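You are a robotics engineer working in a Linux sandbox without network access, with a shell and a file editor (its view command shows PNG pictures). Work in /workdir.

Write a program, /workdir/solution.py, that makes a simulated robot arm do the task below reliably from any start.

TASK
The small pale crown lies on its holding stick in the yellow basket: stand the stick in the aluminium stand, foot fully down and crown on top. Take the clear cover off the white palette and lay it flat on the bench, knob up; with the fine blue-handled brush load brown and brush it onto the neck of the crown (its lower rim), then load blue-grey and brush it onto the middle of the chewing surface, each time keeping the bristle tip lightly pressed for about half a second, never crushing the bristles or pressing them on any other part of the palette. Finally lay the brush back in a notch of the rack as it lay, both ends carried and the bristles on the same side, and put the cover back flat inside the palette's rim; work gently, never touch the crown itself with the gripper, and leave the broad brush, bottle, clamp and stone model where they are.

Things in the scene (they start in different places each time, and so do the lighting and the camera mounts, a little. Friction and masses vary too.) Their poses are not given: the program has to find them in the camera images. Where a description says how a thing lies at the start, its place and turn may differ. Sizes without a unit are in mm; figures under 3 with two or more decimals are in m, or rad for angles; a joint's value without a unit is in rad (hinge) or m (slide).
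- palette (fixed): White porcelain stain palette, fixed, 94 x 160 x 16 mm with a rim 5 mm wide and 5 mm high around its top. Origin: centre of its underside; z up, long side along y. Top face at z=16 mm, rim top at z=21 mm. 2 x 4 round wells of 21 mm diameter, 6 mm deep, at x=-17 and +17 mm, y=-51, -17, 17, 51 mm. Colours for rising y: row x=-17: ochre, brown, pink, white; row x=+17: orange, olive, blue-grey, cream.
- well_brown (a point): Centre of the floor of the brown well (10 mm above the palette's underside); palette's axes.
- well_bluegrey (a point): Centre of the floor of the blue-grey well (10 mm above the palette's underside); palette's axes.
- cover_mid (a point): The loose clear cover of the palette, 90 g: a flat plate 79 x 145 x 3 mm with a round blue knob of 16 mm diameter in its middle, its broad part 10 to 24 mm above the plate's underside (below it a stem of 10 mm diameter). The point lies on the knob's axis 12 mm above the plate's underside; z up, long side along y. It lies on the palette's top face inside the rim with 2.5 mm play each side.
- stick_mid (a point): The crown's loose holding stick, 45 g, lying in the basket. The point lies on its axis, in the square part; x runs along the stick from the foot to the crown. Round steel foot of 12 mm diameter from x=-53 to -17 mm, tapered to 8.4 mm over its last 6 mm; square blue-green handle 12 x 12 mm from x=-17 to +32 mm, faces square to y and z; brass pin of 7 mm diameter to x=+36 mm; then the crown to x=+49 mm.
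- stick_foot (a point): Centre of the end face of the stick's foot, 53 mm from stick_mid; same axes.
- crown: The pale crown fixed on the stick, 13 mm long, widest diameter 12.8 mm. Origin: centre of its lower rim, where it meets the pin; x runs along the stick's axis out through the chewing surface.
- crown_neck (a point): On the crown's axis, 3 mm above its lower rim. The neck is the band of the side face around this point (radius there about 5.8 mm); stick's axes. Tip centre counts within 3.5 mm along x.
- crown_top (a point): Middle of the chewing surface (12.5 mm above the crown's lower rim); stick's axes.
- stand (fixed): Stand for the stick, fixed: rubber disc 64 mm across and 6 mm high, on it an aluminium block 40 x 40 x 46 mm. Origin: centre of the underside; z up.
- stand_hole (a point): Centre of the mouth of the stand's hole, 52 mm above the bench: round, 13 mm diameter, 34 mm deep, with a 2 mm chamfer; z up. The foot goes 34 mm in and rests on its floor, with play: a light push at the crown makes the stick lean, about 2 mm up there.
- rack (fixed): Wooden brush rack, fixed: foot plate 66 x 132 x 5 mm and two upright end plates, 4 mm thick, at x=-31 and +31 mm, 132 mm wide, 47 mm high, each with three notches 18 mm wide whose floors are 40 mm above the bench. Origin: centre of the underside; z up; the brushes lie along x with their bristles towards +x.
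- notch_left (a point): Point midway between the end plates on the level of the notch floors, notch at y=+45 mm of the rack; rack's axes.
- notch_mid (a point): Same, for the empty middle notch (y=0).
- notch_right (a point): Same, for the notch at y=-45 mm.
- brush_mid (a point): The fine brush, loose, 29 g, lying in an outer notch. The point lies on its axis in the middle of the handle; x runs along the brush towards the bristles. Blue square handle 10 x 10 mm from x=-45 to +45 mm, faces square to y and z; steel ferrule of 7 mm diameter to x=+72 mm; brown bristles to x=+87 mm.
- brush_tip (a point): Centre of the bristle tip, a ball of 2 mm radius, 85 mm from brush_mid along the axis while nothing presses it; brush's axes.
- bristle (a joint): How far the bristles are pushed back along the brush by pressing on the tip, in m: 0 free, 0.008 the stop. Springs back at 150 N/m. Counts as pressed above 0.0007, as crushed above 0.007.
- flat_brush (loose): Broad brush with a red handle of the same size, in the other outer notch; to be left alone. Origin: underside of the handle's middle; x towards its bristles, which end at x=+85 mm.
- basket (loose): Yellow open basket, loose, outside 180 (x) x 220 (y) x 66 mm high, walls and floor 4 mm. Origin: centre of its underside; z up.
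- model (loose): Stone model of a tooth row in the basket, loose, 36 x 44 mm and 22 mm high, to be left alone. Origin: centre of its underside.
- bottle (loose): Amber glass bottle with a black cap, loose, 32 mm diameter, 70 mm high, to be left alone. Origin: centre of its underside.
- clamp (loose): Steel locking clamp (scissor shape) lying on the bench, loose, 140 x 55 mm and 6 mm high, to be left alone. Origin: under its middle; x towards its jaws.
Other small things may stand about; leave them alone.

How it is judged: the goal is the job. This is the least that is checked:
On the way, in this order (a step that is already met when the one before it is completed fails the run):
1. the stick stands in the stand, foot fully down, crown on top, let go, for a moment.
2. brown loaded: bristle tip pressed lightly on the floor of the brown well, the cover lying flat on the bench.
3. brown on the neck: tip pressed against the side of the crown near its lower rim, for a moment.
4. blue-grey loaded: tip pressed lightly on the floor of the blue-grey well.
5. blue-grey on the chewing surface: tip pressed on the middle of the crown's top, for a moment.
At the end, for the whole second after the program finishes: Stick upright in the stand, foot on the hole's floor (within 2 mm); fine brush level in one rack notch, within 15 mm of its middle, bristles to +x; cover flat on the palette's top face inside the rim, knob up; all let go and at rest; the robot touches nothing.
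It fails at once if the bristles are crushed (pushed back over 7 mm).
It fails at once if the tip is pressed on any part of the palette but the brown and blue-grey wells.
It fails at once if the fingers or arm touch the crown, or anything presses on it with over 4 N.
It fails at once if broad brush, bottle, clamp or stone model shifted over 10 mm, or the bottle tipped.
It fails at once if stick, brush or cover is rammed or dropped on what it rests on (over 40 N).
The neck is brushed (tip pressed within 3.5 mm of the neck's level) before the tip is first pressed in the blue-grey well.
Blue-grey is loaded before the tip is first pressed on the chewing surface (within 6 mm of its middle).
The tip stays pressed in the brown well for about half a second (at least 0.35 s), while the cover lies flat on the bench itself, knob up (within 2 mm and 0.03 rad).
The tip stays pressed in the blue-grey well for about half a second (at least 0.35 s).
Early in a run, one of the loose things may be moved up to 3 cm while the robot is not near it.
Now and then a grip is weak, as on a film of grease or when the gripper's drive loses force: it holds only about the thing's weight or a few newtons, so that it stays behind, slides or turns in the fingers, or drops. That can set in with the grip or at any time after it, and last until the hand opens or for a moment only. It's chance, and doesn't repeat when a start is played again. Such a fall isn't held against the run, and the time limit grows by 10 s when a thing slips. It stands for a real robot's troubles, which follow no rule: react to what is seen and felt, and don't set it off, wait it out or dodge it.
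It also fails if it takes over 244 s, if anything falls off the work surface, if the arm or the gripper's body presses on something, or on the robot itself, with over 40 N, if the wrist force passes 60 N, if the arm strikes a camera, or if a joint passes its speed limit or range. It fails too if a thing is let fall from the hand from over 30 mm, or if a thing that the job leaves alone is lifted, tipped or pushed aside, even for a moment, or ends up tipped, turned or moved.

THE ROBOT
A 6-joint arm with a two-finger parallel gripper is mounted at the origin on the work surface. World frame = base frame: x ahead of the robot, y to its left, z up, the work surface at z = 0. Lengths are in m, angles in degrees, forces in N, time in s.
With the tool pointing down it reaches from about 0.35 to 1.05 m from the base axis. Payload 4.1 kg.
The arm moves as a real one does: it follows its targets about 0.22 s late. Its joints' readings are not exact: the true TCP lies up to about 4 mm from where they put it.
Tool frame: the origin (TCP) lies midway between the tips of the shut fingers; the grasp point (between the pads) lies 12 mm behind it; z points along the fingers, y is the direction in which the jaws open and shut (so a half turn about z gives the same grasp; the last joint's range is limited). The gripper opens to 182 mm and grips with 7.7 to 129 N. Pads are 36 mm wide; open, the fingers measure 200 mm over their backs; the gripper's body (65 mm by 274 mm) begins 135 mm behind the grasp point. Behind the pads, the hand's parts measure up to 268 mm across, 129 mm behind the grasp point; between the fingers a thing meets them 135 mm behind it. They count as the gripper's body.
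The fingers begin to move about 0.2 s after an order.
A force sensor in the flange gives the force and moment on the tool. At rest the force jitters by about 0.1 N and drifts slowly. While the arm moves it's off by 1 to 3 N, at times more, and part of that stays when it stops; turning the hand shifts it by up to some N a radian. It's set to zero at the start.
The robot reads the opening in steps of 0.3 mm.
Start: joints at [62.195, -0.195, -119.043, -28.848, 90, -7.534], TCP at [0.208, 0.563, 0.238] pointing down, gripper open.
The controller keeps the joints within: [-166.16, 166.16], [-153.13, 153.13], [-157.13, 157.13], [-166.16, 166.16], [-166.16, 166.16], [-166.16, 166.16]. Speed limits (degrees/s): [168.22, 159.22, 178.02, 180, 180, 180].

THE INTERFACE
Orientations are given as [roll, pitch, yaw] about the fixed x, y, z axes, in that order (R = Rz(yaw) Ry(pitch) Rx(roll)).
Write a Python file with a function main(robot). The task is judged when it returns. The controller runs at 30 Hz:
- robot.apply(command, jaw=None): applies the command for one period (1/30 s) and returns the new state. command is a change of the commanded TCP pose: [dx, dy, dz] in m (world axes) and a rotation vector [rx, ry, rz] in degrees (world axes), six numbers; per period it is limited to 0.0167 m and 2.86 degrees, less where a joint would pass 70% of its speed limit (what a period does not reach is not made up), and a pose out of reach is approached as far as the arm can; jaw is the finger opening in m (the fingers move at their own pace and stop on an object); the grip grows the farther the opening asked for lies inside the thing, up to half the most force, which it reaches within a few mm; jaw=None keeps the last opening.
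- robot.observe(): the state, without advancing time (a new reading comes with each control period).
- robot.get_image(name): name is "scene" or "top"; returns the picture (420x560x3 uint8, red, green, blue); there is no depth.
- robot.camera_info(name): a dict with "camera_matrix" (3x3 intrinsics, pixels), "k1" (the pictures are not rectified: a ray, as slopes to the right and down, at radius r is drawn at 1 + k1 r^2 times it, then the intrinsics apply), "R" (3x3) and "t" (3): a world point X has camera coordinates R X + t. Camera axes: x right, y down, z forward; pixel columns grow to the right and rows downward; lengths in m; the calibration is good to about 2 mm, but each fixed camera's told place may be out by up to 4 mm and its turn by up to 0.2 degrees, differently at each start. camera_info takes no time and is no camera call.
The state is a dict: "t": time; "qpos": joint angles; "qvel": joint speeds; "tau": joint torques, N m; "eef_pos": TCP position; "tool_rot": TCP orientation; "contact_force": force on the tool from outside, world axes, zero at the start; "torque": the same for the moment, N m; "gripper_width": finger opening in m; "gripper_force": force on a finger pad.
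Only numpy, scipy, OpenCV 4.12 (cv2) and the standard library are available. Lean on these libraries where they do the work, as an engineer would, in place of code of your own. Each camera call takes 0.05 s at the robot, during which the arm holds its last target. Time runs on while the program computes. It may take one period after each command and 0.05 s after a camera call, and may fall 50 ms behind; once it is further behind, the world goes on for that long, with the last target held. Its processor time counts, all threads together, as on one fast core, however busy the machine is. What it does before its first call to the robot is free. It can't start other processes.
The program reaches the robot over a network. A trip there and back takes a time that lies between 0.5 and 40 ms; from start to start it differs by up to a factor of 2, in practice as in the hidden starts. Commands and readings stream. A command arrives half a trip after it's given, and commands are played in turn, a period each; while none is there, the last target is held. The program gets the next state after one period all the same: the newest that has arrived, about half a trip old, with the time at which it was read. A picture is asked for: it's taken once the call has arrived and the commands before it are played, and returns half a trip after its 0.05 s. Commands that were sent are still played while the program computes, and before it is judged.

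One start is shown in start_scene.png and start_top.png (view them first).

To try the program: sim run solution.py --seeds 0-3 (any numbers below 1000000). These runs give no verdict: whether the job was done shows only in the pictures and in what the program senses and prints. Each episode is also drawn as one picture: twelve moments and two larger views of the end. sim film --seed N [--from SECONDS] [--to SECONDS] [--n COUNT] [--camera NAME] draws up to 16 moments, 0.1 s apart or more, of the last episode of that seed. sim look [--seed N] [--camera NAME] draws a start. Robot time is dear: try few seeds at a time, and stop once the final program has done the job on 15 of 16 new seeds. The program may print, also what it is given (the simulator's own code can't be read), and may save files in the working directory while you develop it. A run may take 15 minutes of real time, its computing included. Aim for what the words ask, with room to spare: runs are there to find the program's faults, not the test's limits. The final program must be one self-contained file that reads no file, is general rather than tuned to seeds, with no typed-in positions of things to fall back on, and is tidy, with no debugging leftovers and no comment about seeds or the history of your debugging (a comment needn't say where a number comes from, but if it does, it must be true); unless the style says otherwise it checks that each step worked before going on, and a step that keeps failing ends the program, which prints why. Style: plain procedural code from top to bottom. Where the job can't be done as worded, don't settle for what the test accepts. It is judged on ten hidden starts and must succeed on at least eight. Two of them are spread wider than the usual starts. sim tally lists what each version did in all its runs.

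View /workdir/start_scene.png

View /workdir/start_top.png

```bash
cd /workdir; ls -la; sim --help; sim run --help; sim look --help; sim film --help; nproc; python3 -V; python3 -c "import matplotlib"
```

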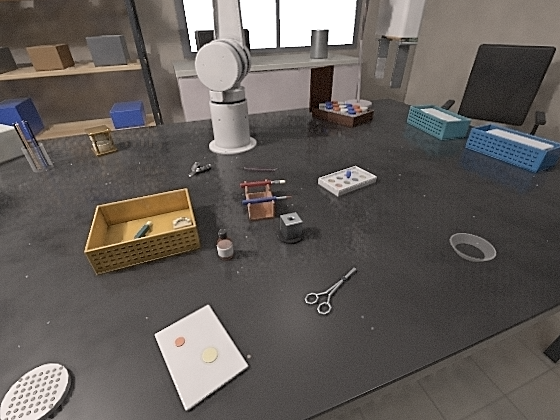

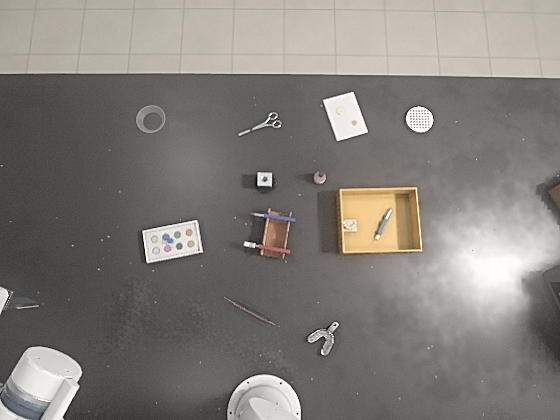

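```text
total 684
drwxr-xr-x  3 agent agent   4096 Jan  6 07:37 .
drwxr-xr-x 23 root  root    4096 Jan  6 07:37 ..
drwxr-xr-x  2 agent agent   4096 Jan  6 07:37 pics
-rw-r--r--  1 agent agent 377214 Jan  1  1970 start_scene.png
-rw-r--r--  1 agent agent 305637 Jan  1  1970 start_top.png
usage: sim [-h] {run,look,film,tally} ...

positional arguments:
  {run,look,film,tally}

options:
  -h, --help            show this help message and exit
usage: sim run [-h] [--seeds SEEDS] [--film] program

positional arguments:
  program

options:
  -h, --help     show this help message and exit
  --seeds SEEDS
  --film
usage: sim look [-h] [--seed SEED] [--camera CAMERA]

options:
  -h, --help       show this help message and exit
  --seed SEED
  --camera CAMERA
usage: sim film [-h] [--seed SEED] [--from START] [--to STOP] [--n N]
                [--camera CAMERA]

options:
  -h, --help       show this help message and exit
  --seed SEED
  --from START
  --to STOP
  --n N
  --camera CAMERA
4
Python 3.13.15
Traceback (most recent call last):
  File "<string>", line 1, in <module>
    import matplotlib
ModuleNotFoundError: No module named 'matplotlib'
```

```bash
cd /workdir; cat > probe.py <<'E'
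import numpy as np, cv2, pickle, time, os
def main(robot):
    s=robot.observe(); print(s)
    d={}
    for n in("scene","top"):
        d[n+'_info']=robot.camera_info(n); print(d[n+'_info'])
        d[n]=[robot.get_image(n) for i in range(4)]
    d['s']=s
    os.makedirs('data',exist_ok=True)
    k=len(os.listdir('data'))
    pickle.dump(d,open('data/p%d.pkl'%k,'wb'))
E
sim run probe.py --seeds 0; ls data pics; sim tally
```

```bash
cd /workdir; python3 -c "
import cv2
a=cv2.imread('start_top.png');cv2.imwrite('/tmp/a.png',cv2.resize(a[150:290,130:440],None,fx=5,fy=5,interpolation=cv2.INTER_CUBIC))
a=cv2.imread('start_scene.png');cv2.imwrite('/tmp/b.png',cv2.resize(a[150:290,80:390],None,fx=5,fy=5,interpolation=cv2.INTER_CUBIC))"
```

View /tmp/a.png

View /tmp/b.png

```text
seed 0: ran (1.82 s)
  peaks (forces smoothed over 0.04 s; joint_speed as a share of its limit): {'wrist_N': 0.05, 'joint_speed': 0.0}
  printed:
    {'t': 0.0, 'qpos': array([  62.19375544,   -0.16953548, -119.0794907 ,  -28.82894588,
             90.00031763,   -7.53652457]), 'qvel': array([ 0.06848378, -0.04264002, -0.12142719, -0.07863745, -0.12231971,
           -0.01485191]), 'tau': array([-8.83191345e-04, -2.88188883e+01,  2.86673768e+01, -6.45521339e+00,
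           -8.85705834e-03,  1.88362857e-03]), 'eef_pos': array([0.2076411 , 0.56243536, 0.23777928]), 'tool_rot': array([-1.79989060e+02,  8.02678748e-02,  6.97302875e+01]), 'contact_force': array([0., 0., 0.]), 'torque': array([-4.88220522e-05, -6.86941872e-04,  4.15538282e-04]), 'gripper_force': 0.0, 'gripper_width': 0.182149}
    {'camera_matrix': array([[278.67941254,   0.        , 275.69099371],
           [  0.        , 278.67941254, 205.74722118],
           [  0.        ,   0.        ,   1.        ]]), 'k1': -0.021937091957884285, 'R': array([[ 0.28407913,  0.95879158,  0.00421223],
           [ 0.55199338, -0.15995413, -0.81836299],
           [-0.78396578,  0.23480497, -0.57468624]]), 't': array([-0.13933153, -0.28237409,  1.16860476])}
    {'camera_matrix': array([[406.65095731,   0.        , 274.2081538 ],
           [  0.        , 406.65095731, 201.9783646 ],
           [  0.        ,   0.        ,   1.        ]]), 'k1': -0.031204190316634593, 'R': array([[-0.02488329, -0.99968823, -0.00206677],
           [-0.97940185,  0.02479263, -0.20039295],
           [ 0.20038171, -0.00296224, -0.97971342]]), 't': array([-0.02678523,  0.59434527,  1.0830364 ])}
1 run
data:
p0.pkl

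pics:
version 1, probe.py: 1 runs, on seeds 0; peak wrist force 0 N, highest fall 0 mm, largest shift of a thing to be left alone 0 mm
The program as it stands hasn't run.
```

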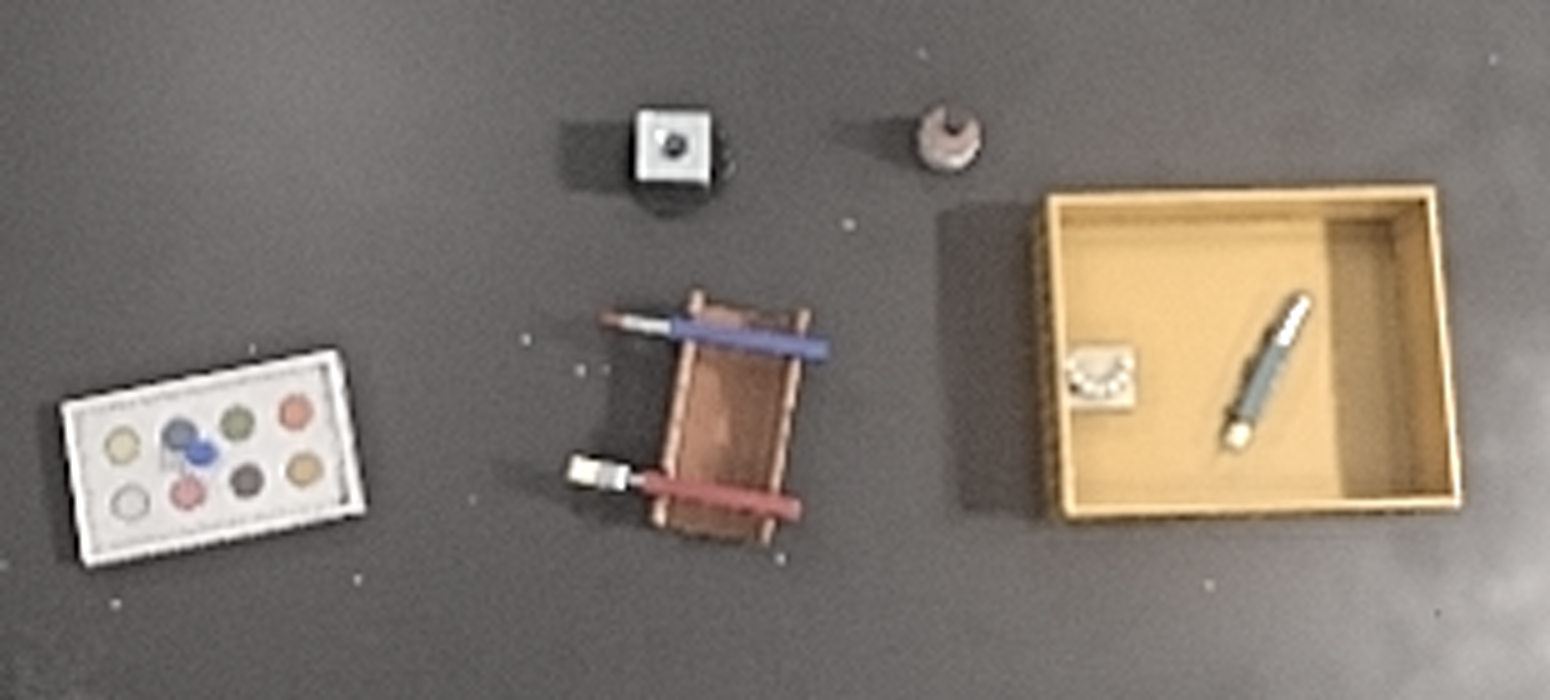

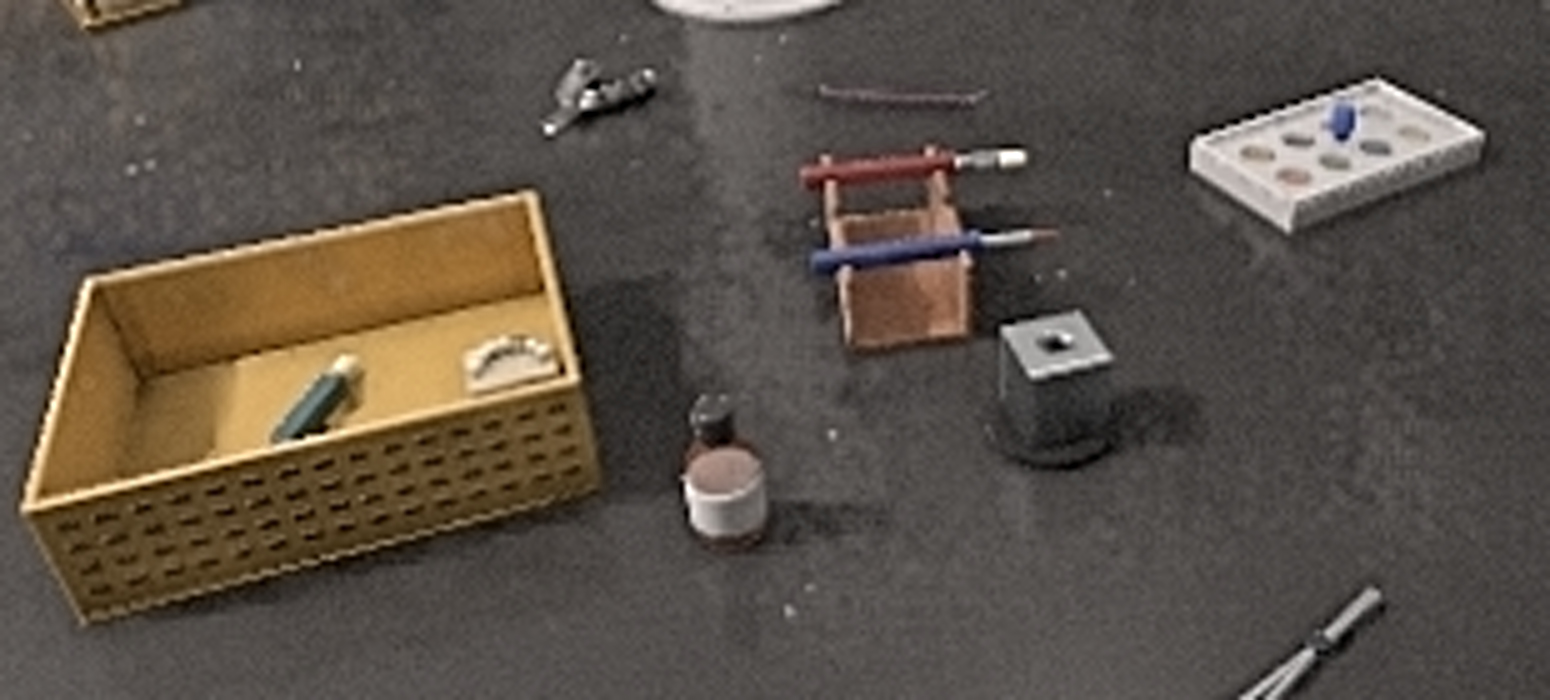

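```bash
cd /workdir; sim look --seed 1; ls pics; for s in 1 2 3 4 5 6 7 8 9 10 11; do sim run probe.py --seeds $s >/dev/null; done; ls data; python3 -c "
import cv2,pickle,numpy as np
D=[pickle.load(open('data/p%d.pkl'%i,'rb')) for i in range(12)]
for n in('top','scene'):
    cv2.imwrite('/tmp/%s.png'%n,np.vstack([np.hstack([D[r*3+c][n][0][:,:,::-1] for c in range(3)]) for r in range(4)]))
for d in D:
  for n in('top','scene'):
    i=d[n+'_info'];print(n,np.round(-i['R'].T@i['t'],3),i['camera_matrix'][0,0],i['k1'],np.std(d[n][0].astype(float)-d[n][1])/1.41)
"
```

View /tmp/top.png

View /tmp/scene.png

```text
picture: /workdir/pics/look_1.png
look_1.png
p0.pkl
p1.pkl
p10.pkl
p11.pkl
p2.pkl
p3.pkl
p4.pkl
p5.pkl
p6.pkl
p7.pkl
p8.pkl
p9.pkl
top [ 0.364 -0.038  1.18 ] 406.65095731252234 -0.031204190316634593 2.208813115164581
scene [ 1.112 -0.186  0.441] 278.6794125402861 -0.021937091957884285 3.2849888275848262
top [ 0.349 -0.028  1.203] 406.65095731252234 -0.031204190316634593 2.176421332528182
scene [ 1.114 -0.208  0.405] 278.6794125402861 -0.021937091957884285 3.392895676183495
top [ 0.359 -0.011  1.206] 406.65095731252234 -0.031204190316634593 2.321660113234328
scene [ 1.132 -0.181  0.429] 278.6794125402861 -0.021937091957884285 3.4364493308158566
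top [ 0.372 -0.027  1.207] 406.65095731252234 -0.031204190316634593 2.3100072776861644
scene [ 1.13  -0.197  0.43 ] 278.6794125402861 -0.021937091957884285 3.060842613643204
top [ 0.35  -0.041  1.207] 406.65095731252234 -0.031204190316634593 2.2361272928803264
scene [ 1.128 -0.172  0.428] 278.6794125402861 -0.021937091957884285 3.2413666507451175
top [ 0.358 -0.016  1.194] 406.65095731252234 -0.031204190316634593 2.3265176371506993
scene [ 1.117 -0.199  0.428] 278.6794125402861 -0.021937091957884285 3.2899897233602817
top [ 0.386 -0.042  1.195] 406.65095731252234 -0.031204190316634593 2.2558948872528792
scene [ 1.113 -0.193  0.434] 278.6794125402861 -0.021937091957884285 3.273389330407522
top [ 0.347 -0.037  1.186] 406.65095731252234 -0.031204190316634593 2.320590543717143
scene [ 1.106 -0.205  0.403] 278.6794125402861 -0.021937091957884285 3.104782514069981
top [ 0.38  -0.018  1.197] 406.65095731252234 -0.031204190316634593 2.293364969283352
scene [ 1.144 -0.188  0.403] 278.6794125402861 -0.021937091957884285 3.0591266048822305
top [ 0.357 -0.03   1.206] 406.65095731252234 -0.031204190316634593 2.184474660251973
scene [ 1.12  -0.18   0.415] 278.6794125402861 -0.021937091957884285 3.181160503249455
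top [ 0.385 -0.036  1.213] 406.65095731252234 -0.031204190316634593 2.379766659143509
scene [ 1.115 -0.183  0.426] 278.6794125402861 -0.021937091957884285 3.3510924326030542
top [ 0.356 -0.036  1.212] 406.65095731252234 -0.031204190316634593 2.1842287110202014
scene [ 1.107 -0.17   0.428] 278.6794125402861 -0.021937091957884285 3.1664993981145226
```

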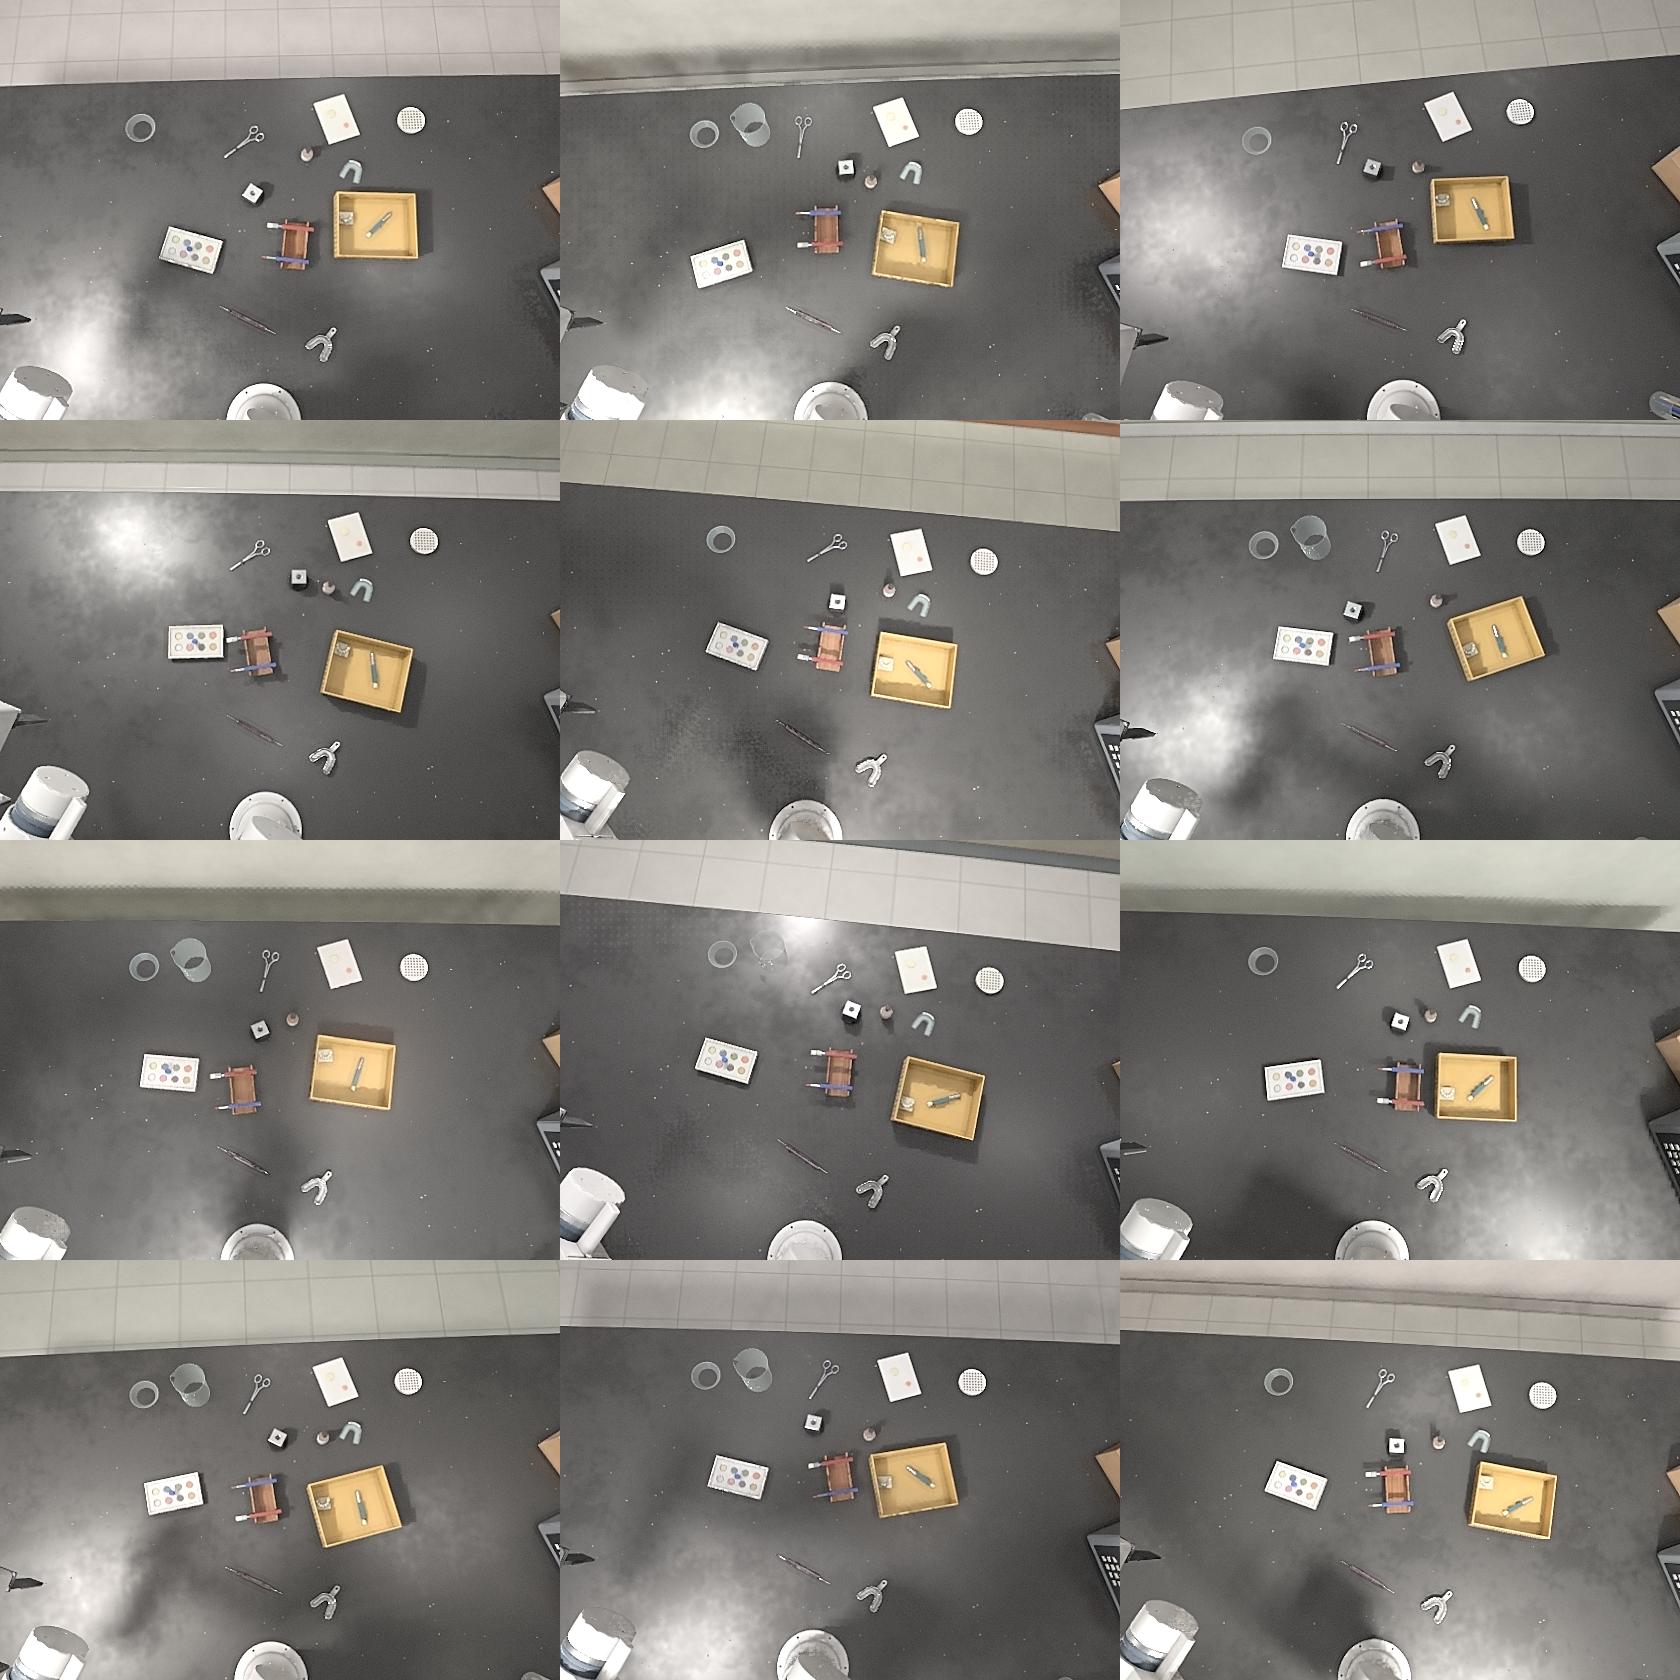

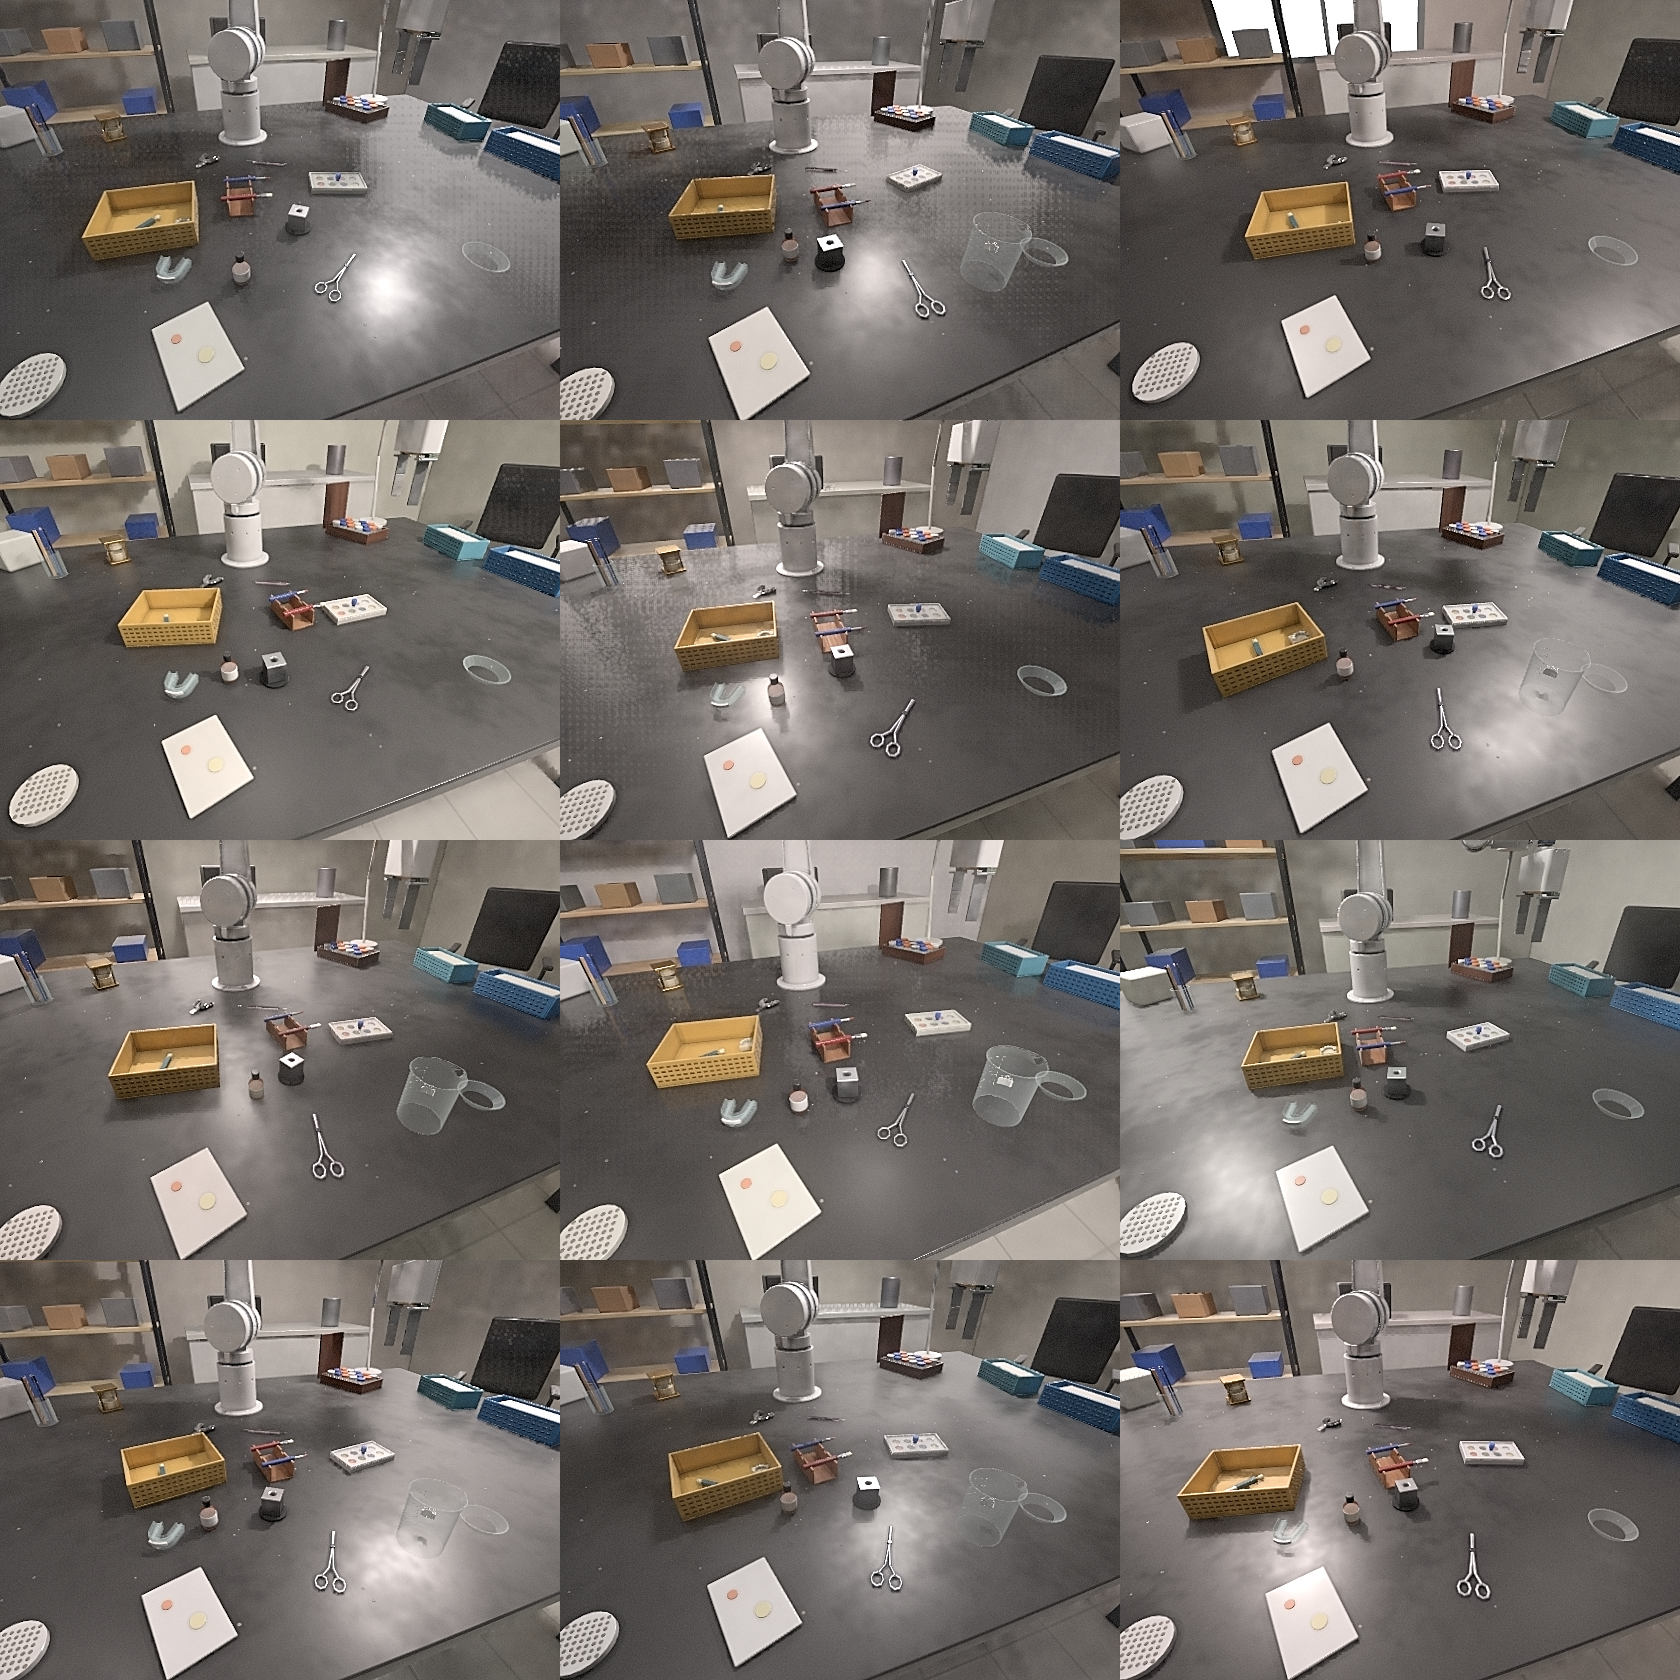

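```bash
cd /workdir; cat > exp1.py <<'E'
import numpy as np, cv2, pickle
from scipy.spatial.transform import Rotation as Ro
def main(robot):
    L=[];I=[];tag=['']
    s=robot.observe()
    C={'p':s['eef_pos'].copy(),'R':Ro.from_euler('xyz',s['tool_rot'],degrees=True)}
    def step(p,R,jaw=None):
        s=robot.apply(np.r_[p-C['p'],(R*C['R'].inv()).as_rotvec(degrees=True)],jaw)
        C['p']=p.copy();C['R']=R
        L.append(dict(s,cp=p.copy(),cR=R.as_matrix(),tag=tag[0]));return s
    def hold(T,jaw=None):
        for i in range(int(T*30)):s=step(C['p'],C['R'],jaw)
        return s
    def move(p,R=None,T=2,jaw=None,lin=False):
        p0,R0=C['p'],C['R'];R=R0 if R is None else R;rv=(R*R0.inv()).as_rotvec();n=int(T*30)
        for i in range(1,n+1):
            u=i/n
            if not lin:u=u*u*(3-2*u)
            step(p0+u*(np.array(p)-p0),Ro.from_rotvec(u*rv)*R0,jaw)
    def snap():
        I.append((L[-1],{n:robot.get_image(n) for n in('scene','top')}))
    def O(yaw,tilt=0):return Ro.from_euler('z',yaw,degrees=True)*Ro.from_euler('y',tilt,degrees=True)*Ro.from_euler('x',180,degrees=True)
    tag[0]='rest';hold(2);snap()
    tag[0]='m';move([.55,.2,.25],O(30),2,.03);move([.85,-.1,.27],O(0),2.5);hold(1);snap()
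    move([.85,-.1,.27],O(80),2,0.0);hold(1);snap()
    move([.72,-.02,.17],O(90,40),2.5,.012);hold(1);snap()
    move([.72,-.02,.17],O(90,-40),3);hold(1);snap()
    move([.65,-.02,.17],O(0,-50),3);hold(1);snap()
    move([.55,.2,.15],O(90,35),3,0.);tag[0]='rest2';hold(2);snap()
    tag[0]='steps'
    for i in range(6):move(C['p']-[0,0,.001],T=.2);hold(.8)
    tag[0]='slow2';move(C['p']-[0,0,.008],T=4,lin=True);hold(1)
    tag[0]='slow6';move(C['p']-[0,0,.018],T=3,lin=True);hold(1)
    tag[0]='up6';move(C['p']+[0,0,.012],T=2,lin=True);hold(1)
    tag[0]='y3';move(C['p']+[0,.009,0],T=3,lin=True);hold(1)
    tag[0]='m';move([.68,.25,.1],O(30),2);move([.68,.25,.012],T=1.5);hold(1)
    tag[0]='touch';f0=L[-1]['contact_force'][2]
    for i in range(150):
        s=step(C['p']-[0,0,.00015],C['R'])
        if s['contact_force'][2]-f0>8:break
    hold(1);snap();move(C['p']+[0,0,.01],T=1);hold(.5)
    pickle.dump((L,I,{n:robot.camera_info(n) for n in('scene','top')}),open('e1.pkl','wb'))
E
sim run exp1.py --seeds 0
cat > plot.py <<'E'
import numpy as np,cv2
def plot(fn,t,rows,W=1600,H=220,marks=()):
    out=[]
    for name,Y in rows:
        Y=np.array(Y,float).reshape(len(t),-1);im=np.full((H,W,3),255,np.uint8);lo,hi=Y.min(),Y.max()+1e-9
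        X=(np.array(t)-t[0])/(t[-1]-t[0])*(W-70)+65
        for v in np.linspace(lo,hi,6):
            y=int(H-15-(v-lo)/(hi-lo)*(H-30));cv2.line(im,(60,y),(W,y),(225,)*3);cv2.putText(im,'%.3g'%v,(0,y+4),0,.4,(0,0,0))
        for tt in np.linspace(t[0],t[-1],13):
            x=int((tt-t[0])/(t[-1]-t[0])*(W-70)+65);cv2.line(im,(x,0),(x,H),(225,)*3);cv2.putText(im,'%.1f'%tt,(x-25,H-2),0,.4,(0,0,0))
        for k in range(Y.shape[1]):
            P=np.c_[X,H-15-(Y[:,k]-lo)/(hi-lo)*(H-30)].astype(np.int32)
            cv2.polylines(im,[P],False,[(0,0,255),(0,160,0),(255,0,0),(0,160,200),(200,0,200),(0,0,0)][k%6],1,cv2.LINE_AA)
        cv2.putText(im,name,(80,14),0,.5,(0,0,0));out.append(im)
    cv2.imwrite(fn,np.vstack(out))
E
python3 -c "
import pickle,numpy as np,cv2
from plot import plot
L,I,C=pickle.load(open('e1.pkl','rb'))
g=lambda k,M=L:np.array([l[k] for l in M])
plot('/tmp/a.png',g('t'),[('F',g('contact_force')),('T',g('torque')),('err mm',1000*(g('eef_pos')-g('cp')).clip(-.003,.003)),('q',g('qpos')),('w',g('gripper_width'))])
M=[l for l in L if l['tag'] in('rest2','steps','slow2','slow6','up6','y3')][20:]
plot('/tmp/b.png',g('t',M),[('F',g('contact_force',M)-g('contact_force',M)[0]),('T',g('torque',M)-g('torque',M)[0]),('p',1000*(g('eef_pos',M)-g('eef_pos',M)[0])),('err',1000*(g('eef_pos',M)-g('cp',M))),('tau',g('tau',M)-g('tau',M)[0])])
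cv2.imwrite('/tmp/c.png',np.vstack([np.hstack([I[i][1][n][:,:,::-1] for i in r]) for r in((1,2,3),(4,5,6)) for n in('scene','top')]))
"
```

View /tmp/a.png

View /tmp/b.png

View /tmp/c.png

```text
seed 0: ran (61.28 s, 0.06 s of it while the program computed)
  peaks (forces smoothed over 0.04 s; joint_speed as a share of its limit): {'wrist_N': 22.79, 'joint_speed': 0.47}
seed 0 drawn, picture: /workdir/pics/film_13_0.png
1 run
```

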